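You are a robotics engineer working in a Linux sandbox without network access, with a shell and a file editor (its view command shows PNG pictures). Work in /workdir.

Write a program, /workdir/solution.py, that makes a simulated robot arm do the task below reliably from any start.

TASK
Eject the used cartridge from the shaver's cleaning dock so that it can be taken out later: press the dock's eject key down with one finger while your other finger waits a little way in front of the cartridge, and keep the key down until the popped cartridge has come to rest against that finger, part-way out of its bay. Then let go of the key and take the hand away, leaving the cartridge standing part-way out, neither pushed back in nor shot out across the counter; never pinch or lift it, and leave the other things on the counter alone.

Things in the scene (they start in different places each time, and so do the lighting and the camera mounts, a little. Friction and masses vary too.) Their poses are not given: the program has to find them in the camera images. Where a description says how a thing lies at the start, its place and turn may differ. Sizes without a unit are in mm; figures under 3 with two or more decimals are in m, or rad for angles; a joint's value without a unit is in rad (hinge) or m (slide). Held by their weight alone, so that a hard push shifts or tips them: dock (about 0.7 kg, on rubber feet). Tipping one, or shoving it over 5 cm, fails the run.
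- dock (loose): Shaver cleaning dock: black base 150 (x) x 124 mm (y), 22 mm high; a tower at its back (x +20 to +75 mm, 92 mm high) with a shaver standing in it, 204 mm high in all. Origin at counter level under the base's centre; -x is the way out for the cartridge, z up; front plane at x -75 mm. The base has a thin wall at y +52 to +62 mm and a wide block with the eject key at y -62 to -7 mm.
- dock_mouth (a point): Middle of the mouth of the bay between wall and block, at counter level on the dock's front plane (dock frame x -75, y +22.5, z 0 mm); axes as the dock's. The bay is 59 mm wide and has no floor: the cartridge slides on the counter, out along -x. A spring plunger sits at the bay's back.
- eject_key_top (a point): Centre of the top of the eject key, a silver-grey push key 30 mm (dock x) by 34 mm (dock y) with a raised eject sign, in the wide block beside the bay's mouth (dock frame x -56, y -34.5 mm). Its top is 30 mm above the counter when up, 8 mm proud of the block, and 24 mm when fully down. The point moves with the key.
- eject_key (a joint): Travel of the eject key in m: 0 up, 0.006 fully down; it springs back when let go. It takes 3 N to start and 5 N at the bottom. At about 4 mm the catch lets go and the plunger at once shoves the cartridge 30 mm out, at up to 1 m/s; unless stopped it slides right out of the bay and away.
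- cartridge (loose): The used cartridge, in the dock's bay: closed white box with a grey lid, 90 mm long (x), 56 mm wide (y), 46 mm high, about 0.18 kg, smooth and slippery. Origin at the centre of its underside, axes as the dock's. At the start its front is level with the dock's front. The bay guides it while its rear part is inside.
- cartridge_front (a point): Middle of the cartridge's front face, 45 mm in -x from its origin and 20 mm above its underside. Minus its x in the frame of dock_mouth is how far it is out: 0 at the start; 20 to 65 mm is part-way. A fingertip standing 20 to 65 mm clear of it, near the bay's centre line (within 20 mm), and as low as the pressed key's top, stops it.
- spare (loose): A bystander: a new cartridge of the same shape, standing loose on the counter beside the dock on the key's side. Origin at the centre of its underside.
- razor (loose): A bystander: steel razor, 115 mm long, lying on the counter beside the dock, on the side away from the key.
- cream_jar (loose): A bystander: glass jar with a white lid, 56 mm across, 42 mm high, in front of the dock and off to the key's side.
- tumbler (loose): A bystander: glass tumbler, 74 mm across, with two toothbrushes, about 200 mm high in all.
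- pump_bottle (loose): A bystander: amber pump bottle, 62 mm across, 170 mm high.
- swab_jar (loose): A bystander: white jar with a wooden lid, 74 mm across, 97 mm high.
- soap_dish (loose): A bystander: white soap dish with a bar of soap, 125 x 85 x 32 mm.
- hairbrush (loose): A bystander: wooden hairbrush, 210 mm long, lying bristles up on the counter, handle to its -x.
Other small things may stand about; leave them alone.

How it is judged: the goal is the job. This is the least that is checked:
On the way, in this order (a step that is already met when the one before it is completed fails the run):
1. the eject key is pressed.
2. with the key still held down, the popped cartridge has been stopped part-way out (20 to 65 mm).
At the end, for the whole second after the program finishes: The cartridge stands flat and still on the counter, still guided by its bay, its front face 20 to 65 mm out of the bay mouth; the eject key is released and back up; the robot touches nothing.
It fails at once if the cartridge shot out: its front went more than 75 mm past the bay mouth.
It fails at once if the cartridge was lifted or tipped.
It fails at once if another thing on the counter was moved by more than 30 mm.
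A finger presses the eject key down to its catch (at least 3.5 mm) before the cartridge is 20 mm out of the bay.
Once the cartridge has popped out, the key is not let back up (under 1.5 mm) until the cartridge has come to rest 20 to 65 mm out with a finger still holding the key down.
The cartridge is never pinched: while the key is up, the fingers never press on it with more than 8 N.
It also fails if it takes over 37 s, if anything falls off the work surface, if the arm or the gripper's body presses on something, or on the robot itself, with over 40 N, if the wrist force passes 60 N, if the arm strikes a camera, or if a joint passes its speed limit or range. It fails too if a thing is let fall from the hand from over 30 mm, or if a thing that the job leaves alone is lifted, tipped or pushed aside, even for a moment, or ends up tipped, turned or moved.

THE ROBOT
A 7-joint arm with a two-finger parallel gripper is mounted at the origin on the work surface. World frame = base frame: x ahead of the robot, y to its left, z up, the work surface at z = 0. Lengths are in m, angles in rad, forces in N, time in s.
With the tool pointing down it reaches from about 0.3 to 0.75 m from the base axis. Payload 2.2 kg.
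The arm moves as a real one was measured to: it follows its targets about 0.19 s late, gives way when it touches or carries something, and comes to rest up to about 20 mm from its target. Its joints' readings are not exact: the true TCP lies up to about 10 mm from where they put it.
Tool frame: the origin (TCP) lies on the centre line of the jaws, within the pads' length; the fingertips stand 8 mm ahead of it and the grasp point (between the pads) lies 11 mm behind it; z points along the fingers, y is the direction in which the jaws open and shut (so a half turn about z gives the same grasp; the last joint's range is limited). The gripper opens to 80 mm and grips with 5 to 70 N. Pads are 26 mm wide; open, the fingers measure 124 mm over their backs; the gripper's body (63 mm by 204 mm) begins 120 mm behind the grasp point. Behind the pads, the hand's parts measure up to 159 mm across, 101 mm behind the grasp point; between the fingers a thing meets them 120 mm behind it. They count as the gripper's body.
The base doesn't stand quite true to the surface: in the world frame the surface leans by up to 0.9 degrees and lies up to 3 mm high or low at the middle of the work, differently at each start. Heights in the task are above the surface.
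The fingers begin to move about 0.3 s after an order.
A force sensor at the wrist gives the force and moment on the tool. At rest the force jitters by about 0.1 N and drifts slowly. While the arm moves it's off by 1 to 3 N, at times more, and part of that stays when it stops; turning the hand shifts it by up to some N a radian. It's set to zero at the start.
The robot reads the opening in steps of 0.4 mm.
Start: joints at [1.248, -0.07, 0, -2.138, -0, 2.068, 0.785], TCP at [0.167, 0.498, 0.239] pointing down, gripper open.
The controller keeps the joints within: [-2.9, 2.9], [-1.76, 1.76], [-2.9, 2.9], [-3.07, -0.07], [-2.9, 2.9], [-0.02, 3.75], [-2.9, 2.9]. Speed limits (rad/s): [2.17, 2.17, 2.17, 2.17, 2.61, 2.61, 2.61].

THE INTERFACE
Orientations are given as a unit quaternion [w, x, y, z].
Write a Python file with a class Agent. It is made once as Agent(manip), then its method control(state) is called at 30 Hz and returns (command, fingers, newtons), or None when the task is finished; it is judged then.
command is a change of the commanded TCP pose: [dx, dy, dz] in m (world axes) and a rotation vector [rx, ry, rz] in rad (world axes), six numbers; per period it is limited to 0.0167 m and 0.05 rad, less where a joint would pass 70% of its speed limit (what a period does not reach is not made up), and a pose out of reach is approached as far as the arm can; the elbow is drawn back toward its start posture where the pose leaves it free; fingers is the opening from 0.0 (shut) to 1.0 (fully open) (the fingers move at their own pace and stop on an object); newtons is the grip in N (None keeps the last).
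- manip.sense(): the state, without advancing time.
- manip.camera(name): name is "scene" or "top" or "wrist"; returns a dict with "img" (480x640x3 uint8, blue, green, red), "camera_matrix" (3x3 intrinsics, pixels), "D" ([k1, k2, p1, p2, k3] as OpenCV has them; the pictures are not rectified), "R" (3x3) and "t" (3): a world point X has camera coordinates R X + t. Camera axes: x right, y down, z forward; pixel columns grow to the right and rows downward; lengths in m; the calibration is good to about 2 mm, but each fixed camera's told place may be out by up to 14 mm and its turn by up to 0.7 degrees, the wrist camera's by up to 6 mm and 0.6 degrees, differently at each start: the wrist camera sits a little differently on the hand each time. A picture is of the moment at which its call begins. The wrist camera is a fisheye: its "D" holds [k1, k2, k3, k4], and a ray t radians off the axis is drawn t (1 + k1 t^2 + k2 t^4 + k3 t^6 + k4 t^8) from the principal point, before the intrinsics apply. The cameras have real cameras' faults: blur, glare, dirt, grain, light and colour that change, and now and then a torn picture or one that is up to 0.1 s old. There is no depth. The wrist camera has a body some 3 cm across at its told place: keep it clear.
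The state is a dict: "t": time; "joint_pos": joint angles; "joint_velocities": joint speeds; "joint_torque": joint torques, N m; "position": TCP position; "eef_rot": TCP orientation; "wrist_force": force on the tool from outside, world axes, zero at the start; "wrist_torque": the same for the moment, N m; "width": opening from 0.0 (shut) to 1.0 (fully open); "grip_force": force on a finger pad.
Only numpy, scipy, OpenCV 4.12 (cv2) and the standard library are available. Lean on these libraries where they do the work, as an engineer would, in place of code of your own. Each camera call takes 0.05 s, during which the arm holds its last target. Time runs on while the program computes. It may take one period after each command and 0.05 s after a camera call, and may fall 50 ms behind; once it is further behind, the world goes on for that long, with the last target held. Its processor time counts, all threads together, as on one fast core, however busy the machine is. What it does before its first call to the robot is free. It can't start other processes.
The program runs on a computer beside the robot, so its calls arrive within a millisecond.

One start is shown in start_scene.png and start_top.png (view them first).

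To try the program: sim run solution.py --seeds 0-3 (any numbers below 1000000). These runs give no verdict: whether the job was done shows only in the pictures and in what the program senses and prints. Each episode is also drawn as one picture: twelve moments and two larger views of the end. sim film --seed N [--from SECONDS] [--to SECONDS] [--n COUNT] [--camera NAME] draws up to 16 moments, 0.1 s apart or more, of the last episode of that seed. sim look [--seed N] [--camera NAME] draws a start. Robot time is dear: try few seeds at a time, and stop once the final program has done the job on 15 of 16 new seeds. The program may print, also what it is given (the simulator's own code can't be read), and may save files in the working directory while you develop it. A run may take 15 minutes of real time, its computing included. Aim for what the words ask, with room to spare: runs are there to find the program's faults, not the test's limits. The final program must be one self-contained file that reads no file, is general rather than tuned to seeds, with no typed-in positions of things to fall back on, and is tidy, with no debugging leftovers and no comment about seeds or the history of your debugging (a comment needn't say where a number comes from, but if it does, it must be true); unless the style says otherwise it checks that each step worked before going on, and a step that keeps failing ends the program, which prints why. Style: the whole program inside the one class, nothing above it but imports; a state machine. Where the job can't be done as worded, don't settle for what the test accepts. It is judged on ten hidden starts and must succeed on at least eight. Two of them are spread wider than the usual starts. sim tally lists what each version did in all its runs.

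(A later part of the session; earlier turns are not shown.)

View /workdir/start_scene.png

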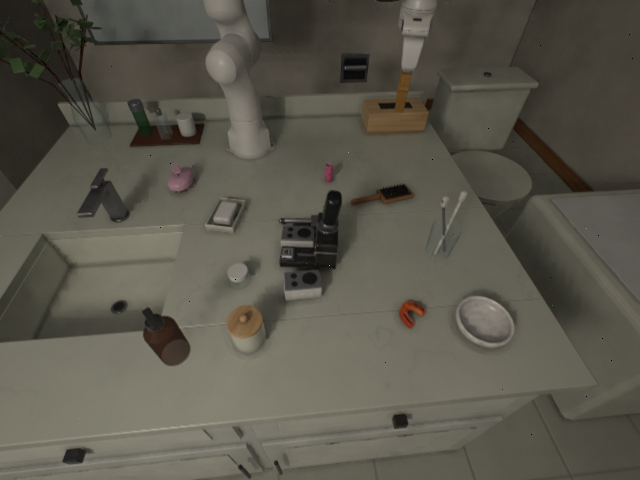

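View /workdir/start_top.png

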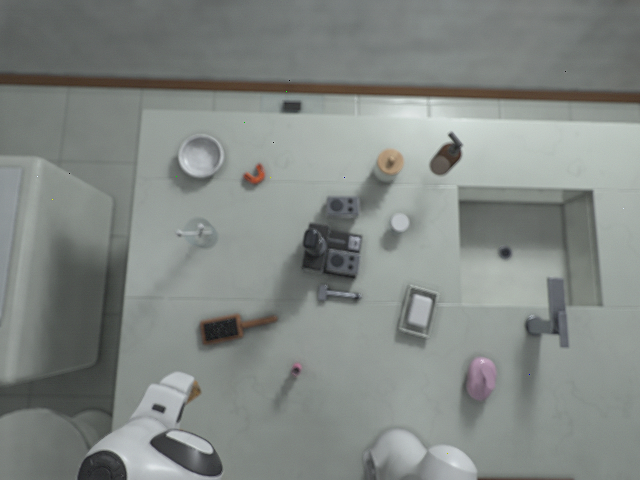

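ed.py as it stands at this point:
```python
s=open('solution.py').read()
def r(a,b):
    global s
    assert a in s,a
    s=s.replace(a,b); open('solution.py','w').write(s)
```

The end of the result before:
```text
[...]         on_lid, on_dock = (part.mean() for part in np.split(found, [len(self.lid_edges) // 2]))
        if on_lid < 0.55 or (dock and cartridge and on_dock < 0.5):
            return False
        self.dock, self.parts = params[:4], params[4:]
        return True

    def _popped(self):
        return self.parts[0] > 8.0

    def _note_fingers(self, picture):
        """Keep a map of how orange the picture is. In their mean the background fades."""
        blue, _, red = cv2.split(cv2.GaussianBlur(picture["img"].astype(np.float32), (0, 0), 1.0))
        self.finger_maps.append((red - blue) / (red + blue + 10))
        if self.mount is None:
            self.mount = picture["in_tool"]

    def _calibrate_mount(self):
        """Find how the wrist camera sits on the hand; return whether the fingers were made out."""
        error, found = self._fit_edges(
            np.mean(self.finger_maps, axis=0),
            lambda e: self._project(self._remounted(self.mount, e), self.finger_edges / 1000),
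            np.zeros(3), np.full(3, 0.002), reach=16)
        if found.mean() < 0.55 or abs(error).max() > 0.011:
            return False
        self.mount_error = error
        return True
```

```bash
cd /workdir; python3 - <<'E'
from ed import r
r("    OPENING = 66.0","    OPENING = 67.0")
r('''        elif not self._cartridge_leans() and out > self.LEAST_OUT + 2.0:
            self._nudge(-2.0, "the cartridge is not felt against the waiting finger")
        else:
''','''        elif not self._cartridge_leans():
            self._nudge(-2.0, "the cartridge is not felt against the waiting finger")
        else:
            print(f"Key held down: the cartridge rests against the finger, {out:.1f} mm out.")
''')
E
md5sum solution.py; sim run solution.py --seeds 2000-2007
```

```text
918a97799405fcd7f691c23d14ae635e  solution.py
seed 2000: ran (19.37 s, 0.99 s of it while the program computed)
  peaks (forces smoothed over 0.04 s; joint_speed as a share of its limit): {'wrist_N': 14.49, 'joint_speed': 0.52}
  printed:
    Key held down: the cartridge rests against the finger, 26.0 mm out.
    Done: the cartridge stands 26.8 mm out and the key is up.
seed 2001: ran (19.91 s, 1.06 s of it while the program computed)
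  peaks (forces smoothed over 0.04 s; joint_speed as a share of its limit): {'wrist_N': 13.94, 'joint_speed': 0.51}
  printed:
    Key held down: the cartridge rests against the finger, 26.6 mm out.
    Done: the cartridge stands 27.0 mm out and the key is up.
seed 2002: ran (18.44 s, 1.12 s of it while the program computed)
  peaks (forces smoothed over 0.04 s; joint_speed as a share of its limit): {'wrist_N': 17.23, 'joint_speed': 0.47}
  printed:
    Key held down: the cartridge rests against the finger, 24.3 mm out.
    Done: the cartridge stands 27.5 mm out and the key is up.
seed 2003: ran (19.53 s, 0.95 s of it while the program computed)
  peaks (forces smoothed over 0.04 s; joint_speed as a share of its limit): {'wrist_N': 13.86, 'joint_speed': 0.51}
  printed:
    Key held down: the cartridge rests against the finger, 25.6 mm out.
    Done: the cartridge stands 26.2 mm out and the key is up.
seed 2004: ran (19.47 s, 1.12 s of it while the program computed)
  peaks (forces smoothed over 0.04 s; joint_speed as a share of its limit): {'wrist_N': 13.46, 'joint_speed': 0.52}
  printed:
    Key held down: the cartridge rests against the finger, 25.7 mm out.
    Done: the cartridge stands 27.6 mm out and the key is up.
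seed 2005: ran (19.85 s, 1.23 s of it while the program computed)
  peaks (forces smoothed over 0.04 s; joint_speed as a share of its limit): {'wrist_N': 13.11, 'joint_speed': 0.52}
  printed:
    Key held down: the cartridge rests against the finger, 26.3 mm out.
    Done: the cartridge stands 26.7 mm out and the key is up.
seed 2006: ran (18.78 s, 0.95 s of it while the program computed)
  peaks (forces smoothed over 0.04 s; joint_speed as a share of its limit): {'wrist_N': 15.72, 'joint_speed': 0.51}
  printed:
    Key held down: the cartridge rests against the finger, 26.4 mm out.
    Done: the cartridge stands 27.2 mm out and the key is up.
seed 2007: ran (19.14 s, 0.89 s of it while the program computed)
  peaks (forces smoothed over 0.04 s; joint_speed as a share of its limit): {'wrist_N': 16.47, 'joint_speed': 0.49}
  printed:
    Key held down: the cartridge rests against the finger, 25.9 mm out.
    Done: the cartridge stands 27.9 mm out and the key is up.
seed 2000 drawn, picture: /workdir/pics/film_40_2000.png
seed 2001 drawn, picture: /workdir/pics/film_40_2001.png
seed 2002 drawn, picture: /workdir/pics/film_40_2002.png
seed 2003 drawn, picture: /workdir/pics/film_40_2003.png
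seed 2004 drawn, picture: /workdir/pics/film_40_2004.png
seed 2005 drawn, picture: /workdir/pics/film_40_2005.png
seed 2006 drawn, picture: /workdir/pics/film_40_2006.png
seed 2007 drawn, picture: /workdir/pics/film_40_2007.png
8 run
```

```bash
cd /workdir; sim run solution.py --seeds 2008-2015 | grep -v drawn; python3 - <<'E'
import cv2,glob,numpy as np
T=[];D=[]
for s in range(2000,2016):
    im=cv2.imread(glob.glob(f'pics/film_*_{s}.png')[0]); T.append(cv2.resize(im[760:1000,180:480],None,fx=1.55,fy=1.55))
    a,b=im[:225,:300],im[450:675,900:]
    D.append(cv2.resize(np.dstack([cv2.cvtColor(x,6) for x in(a,a,b)])[40:190,50:260],None,fx=2.2,fy=2.2,interpolation=2))
for n,L in(('m',T),('m2',D)): cv2.imwrite(n+'.png',np.vstack([np.hstack(L[i:i+4]) for i in range(0,16,4)]))
E
sim film --seed 2002 --from 11 --to 15.8 --n 16 --camera wrist; sim tally
```

View /workdir/m.png

View /workdir/m2.png

```text
seed 2008: ran (18.99 s, 1.07 s of it while the program computed)
  peaks (forces smoothed over 0.04 s; joint_speed as a share of its limit): {'wrist_N': 14.68, 'joint_speed': 0.51}
  printed:
    Key held down: the cartridge rests against the finger, 24.1 mm out.
    Done: the cartridge stands 27.4 mm out and the key is up.
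seed 2009: ran (18.22 s, 1.01 s of it while the program computed)
  peaks (forces smoothed over 0.04 s; joint_speed as a share of its limit): {'wrist_N': 16.92, 'joint_speed': 0.45}
  printed:
    Key held down: the cartridge rests against the finger, 25.3 mm out.
    Done: the cartridge stands 27.3 mm out and the key is up.
seed 2010: ran (18.73 s, 1.12 s of it while the program computed)
  peaks (forces smoothed over 0.04 s; joint_speed as a share of its limit): {'wrist_N': 17.4, 'joint_speed': 0.5}
  printed:
    Key held down: the cartridge rests against the finger, 25.8 mm out.
    Done: the cartridge stands 27.1 mm out and the key is up.
seed 2011: ran (18.8 s, 1.08 s of it while the program computed)
  peaks (forces smoothed over 0.04 s; joint_speed as a share of its limit): {'wrist_N': 15.95, 'joint_speed': 0.53}
  printed:
    Key held down: the cartridge rests against the finger, 26.3 mm out.
    Done: the cartridge stands 27.4 mm out and the key is up.
seed 2012: ran (18.65 s, 0.97 s of it while the program computed)
  peaks (forces smoothed over 0.04 s; joint_speed as a share of its limit): {'wrist_N': 13.52, 'joint_speed': 0.48}
  printed:
    Key held down: the cartridge rests against the finger, 26.1 mm out.
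    Done: the cartridge stands 27.1 mm out and the key is up.
seed 2013: ran (20.56 s, 0.96 s of it while the program computed)
  peaks (forces smoothed over 0.04 s; joint_speed as a share of its limit): {'wrist_N': 14.89, 'joint_speed': 0.49}
  printed:
    Key held down: the cartridge rests against the finger, 26.0 mm out.
    Done: the cartridge stands 26.4 mm out and the key is up.
seed 2014: ran (18.67 s, 0.88 s of it while the program computed)
  peaks (forces smoothed over 0.04 s; joint_speed as a share of its limit): {'wrist_N': 16.49, 'joint_speed': 0.51}
  printed:
    Key held down: the cartridge rests against the finger, 26.4 mm out.
    Done: the cartridge stands 27.4 mm out and the key is up.
seed 2015: ran (19.62 s, 0.93 s of it while the program computed)
  peaks (forces smoothed over 0.04 s; joint_speed as a share of its limit): {'wrist_N': 15.12, 'joint_speed': 0.52}
  printed:
    Key held down: the cartridge rests against the finger, 25.4 mm out.
    Done: the cartridge stands 26.2 mm out and the key is up.
8 run
picture: /workdir/pics/part_1_2002.png
versions 1-1: 6 runs
version 2, probe.py: 3 runs, on seeds 0-2; peak wrist force 1 N, highest fall 0 mm, largest shift of a thing to be left alone 0 mm
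version 3, dev.py: 2 runs, on seeds 0-1; peak wrist force 12 N, highest fall 0 mm, largest shift of a thing to be left alone 0 mm
version 4, dev.py: 3 runs, on seeds 0-2; peak wrist force 11 N, highest fall 0 mm, largest shift of a thing to be left alone 0 mm
version 5, dev.py: 3 runs, on seeds 0-2; peak wrist force 11 N, highest fall 0 mm, largest shift of a thing to be left alone 0 mm
version 6, dev.py: 4 runs, on seeds 0-3; peak wrist force 21 N, highest fall 0 mm, largest shift of a thing to be left alone 0 mm
version 7, dev.py: 3 runs, on seeds 1,3-4; peak wrist force 17 N, highest fall 0 mm, largest shift of a thing to be left alone 0 mm
version 8, dev.py: 1 runs, on seeds 5; peak wrist force 14 N, highest fall 0 mm, largest shift of a thing to be left alone 0 mm
version 9, dev.py: 1 runs, on seeds 6; peak wrist force 18 N, highest fall 0 mm, largest shift of a thing to be left alone 0 mm
version 10, dev.py: 1 runs, on seeds 28; peak wrist force 1 N, highest fall 0 mm, largest shift of a thing to be left alone 0 mm
version 11, dev.py: 1 runs, on seeds 28; peak wrist force 16 N, highest fall 0 mm, largest shift of a thing to be left alone 0 mm
version 12, dev.py: 4 runs, on seeds 100-103; peak wrist force 16 N, highest fall 0 mm, largest shift of a thing to be left alone 0 mm
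version 13, solution.py as it stands: 16 runs, on seeds 2000-2015; peak wrist force 17 N, highest fall 0 mm, largest shift of a thing to be left alone 0 mm
```

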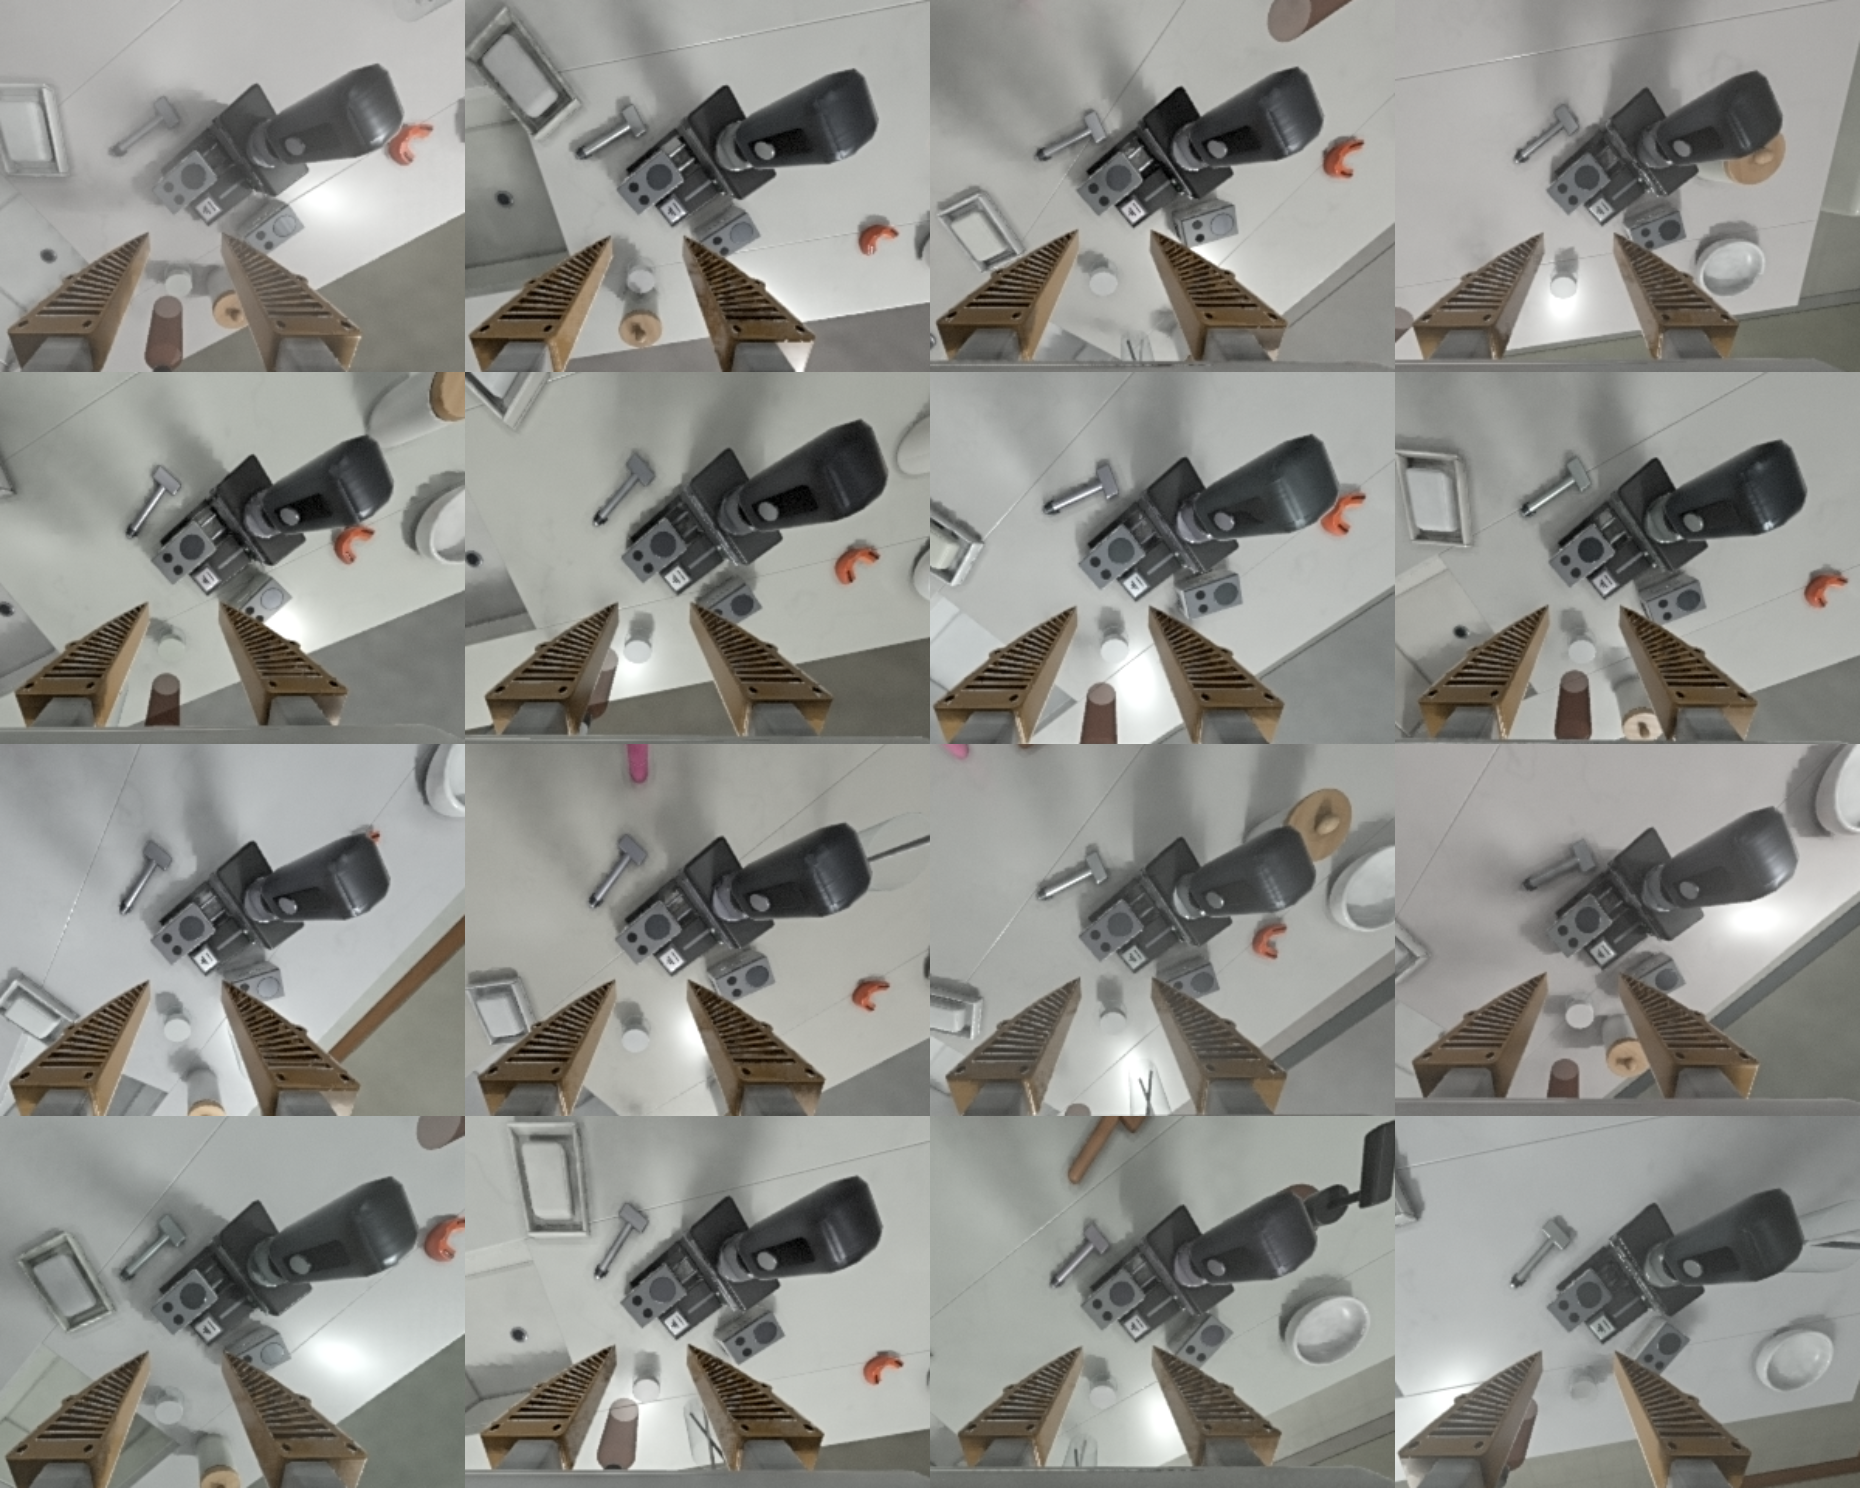

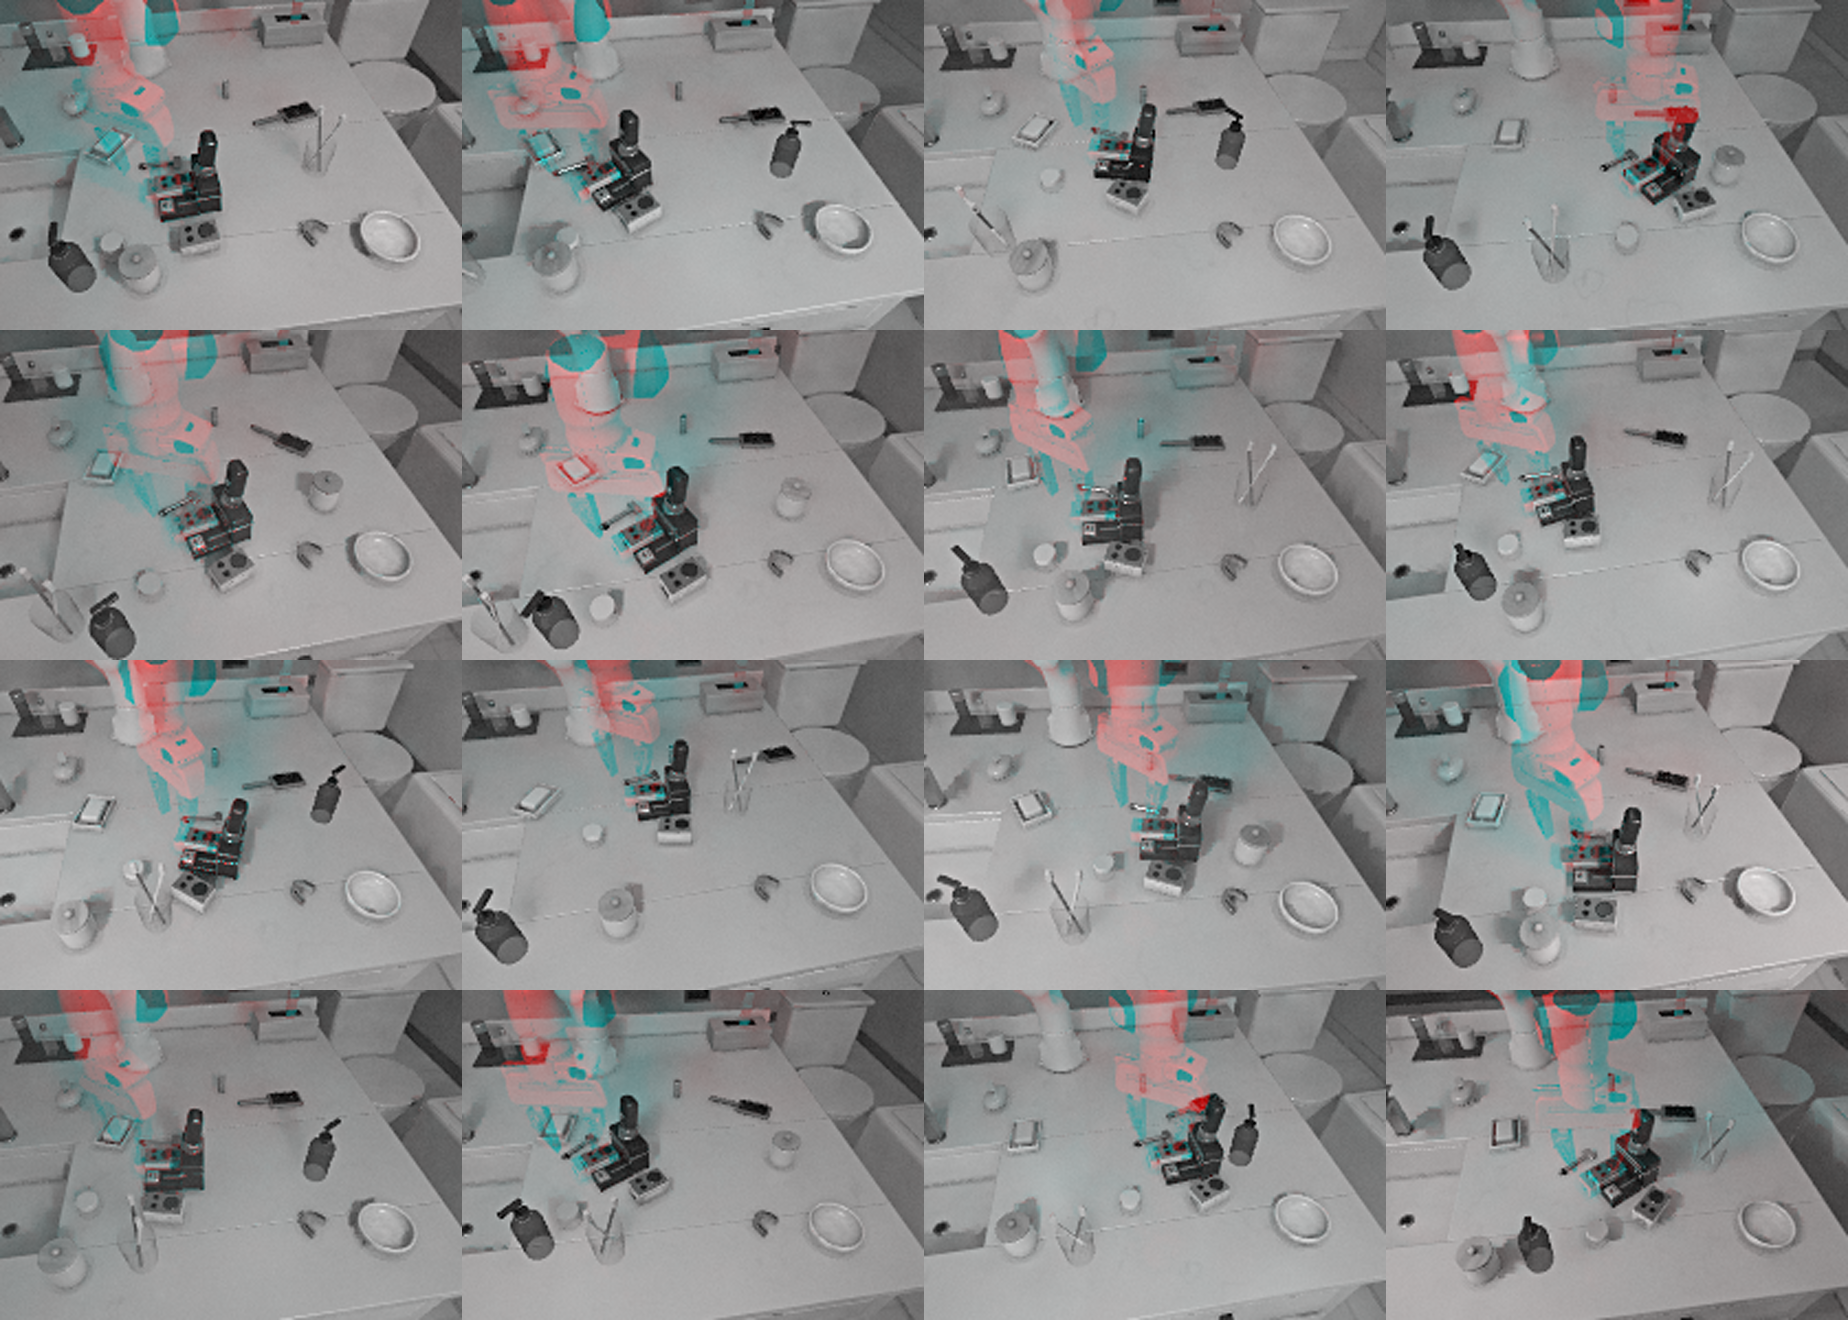

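View /workdir/pics/part_1_2002.png

```bash
cd /workdir; python3 -c "
import pickle,numpy as np
for s in (1,3,4,5,6,28,100,101,102,103):
    l,_=pickle.load(open(f'data/r{s}.pkl','rb')); a=[x for x in l if x[0]=='_align'][0][4]; b=l[-1][4]; print(s,round(np.linalg.norm((b-a)[:2])*1000,1),round(np.degrees(b[3]-a[3]),1))"; md5sum solution.py; grep -n -i -E "seed|pickle|open\(" solution.py
```

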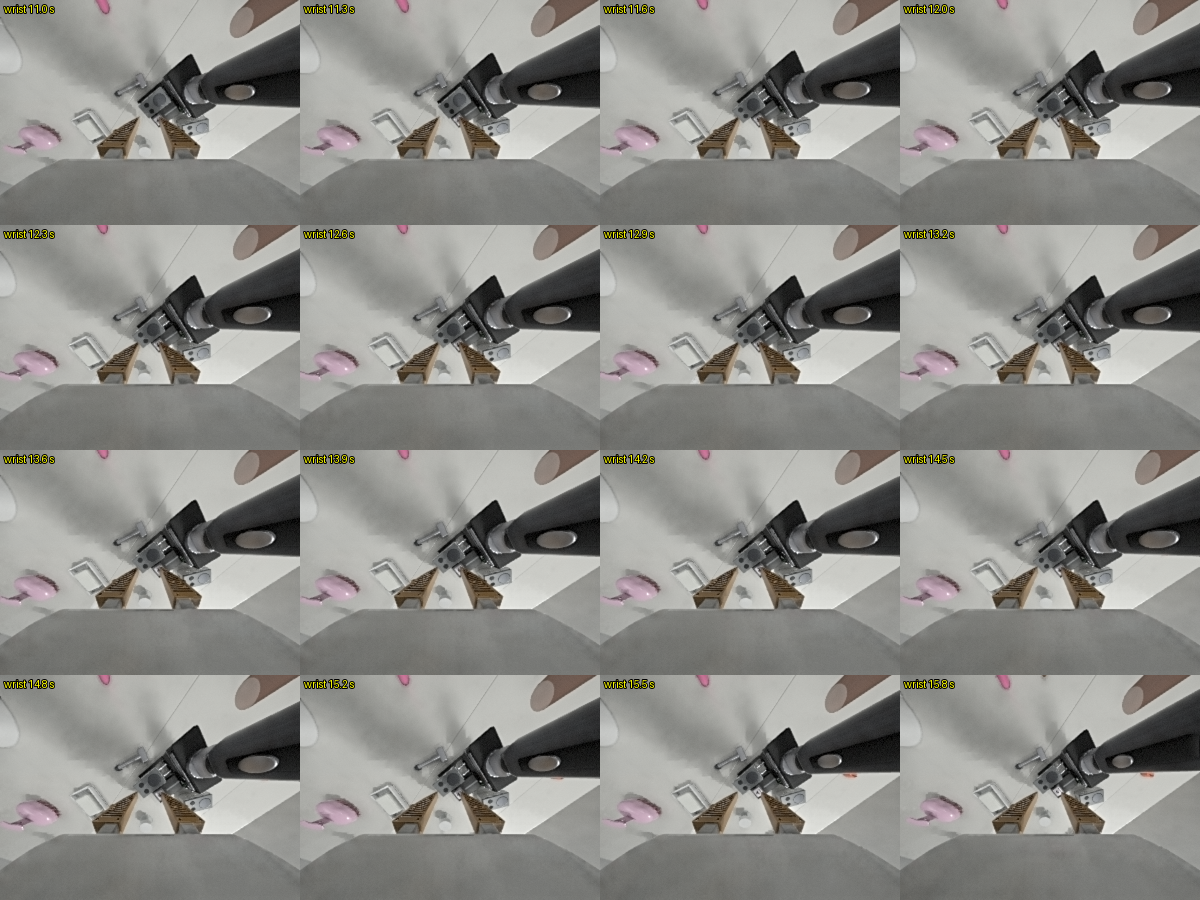

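```text
1 1.0 0.3
3 0.2 -0.0
4 1.6 0.5
5 4.8 2.2
6 0.3 0.2
28 0.8 -0.0
100 2.3 0.5
101 1.8 1.2
102 1.2 -0.2
103 1.0 0.5
918a97799405fcd7f691c23d14ae635e  solution.py
```

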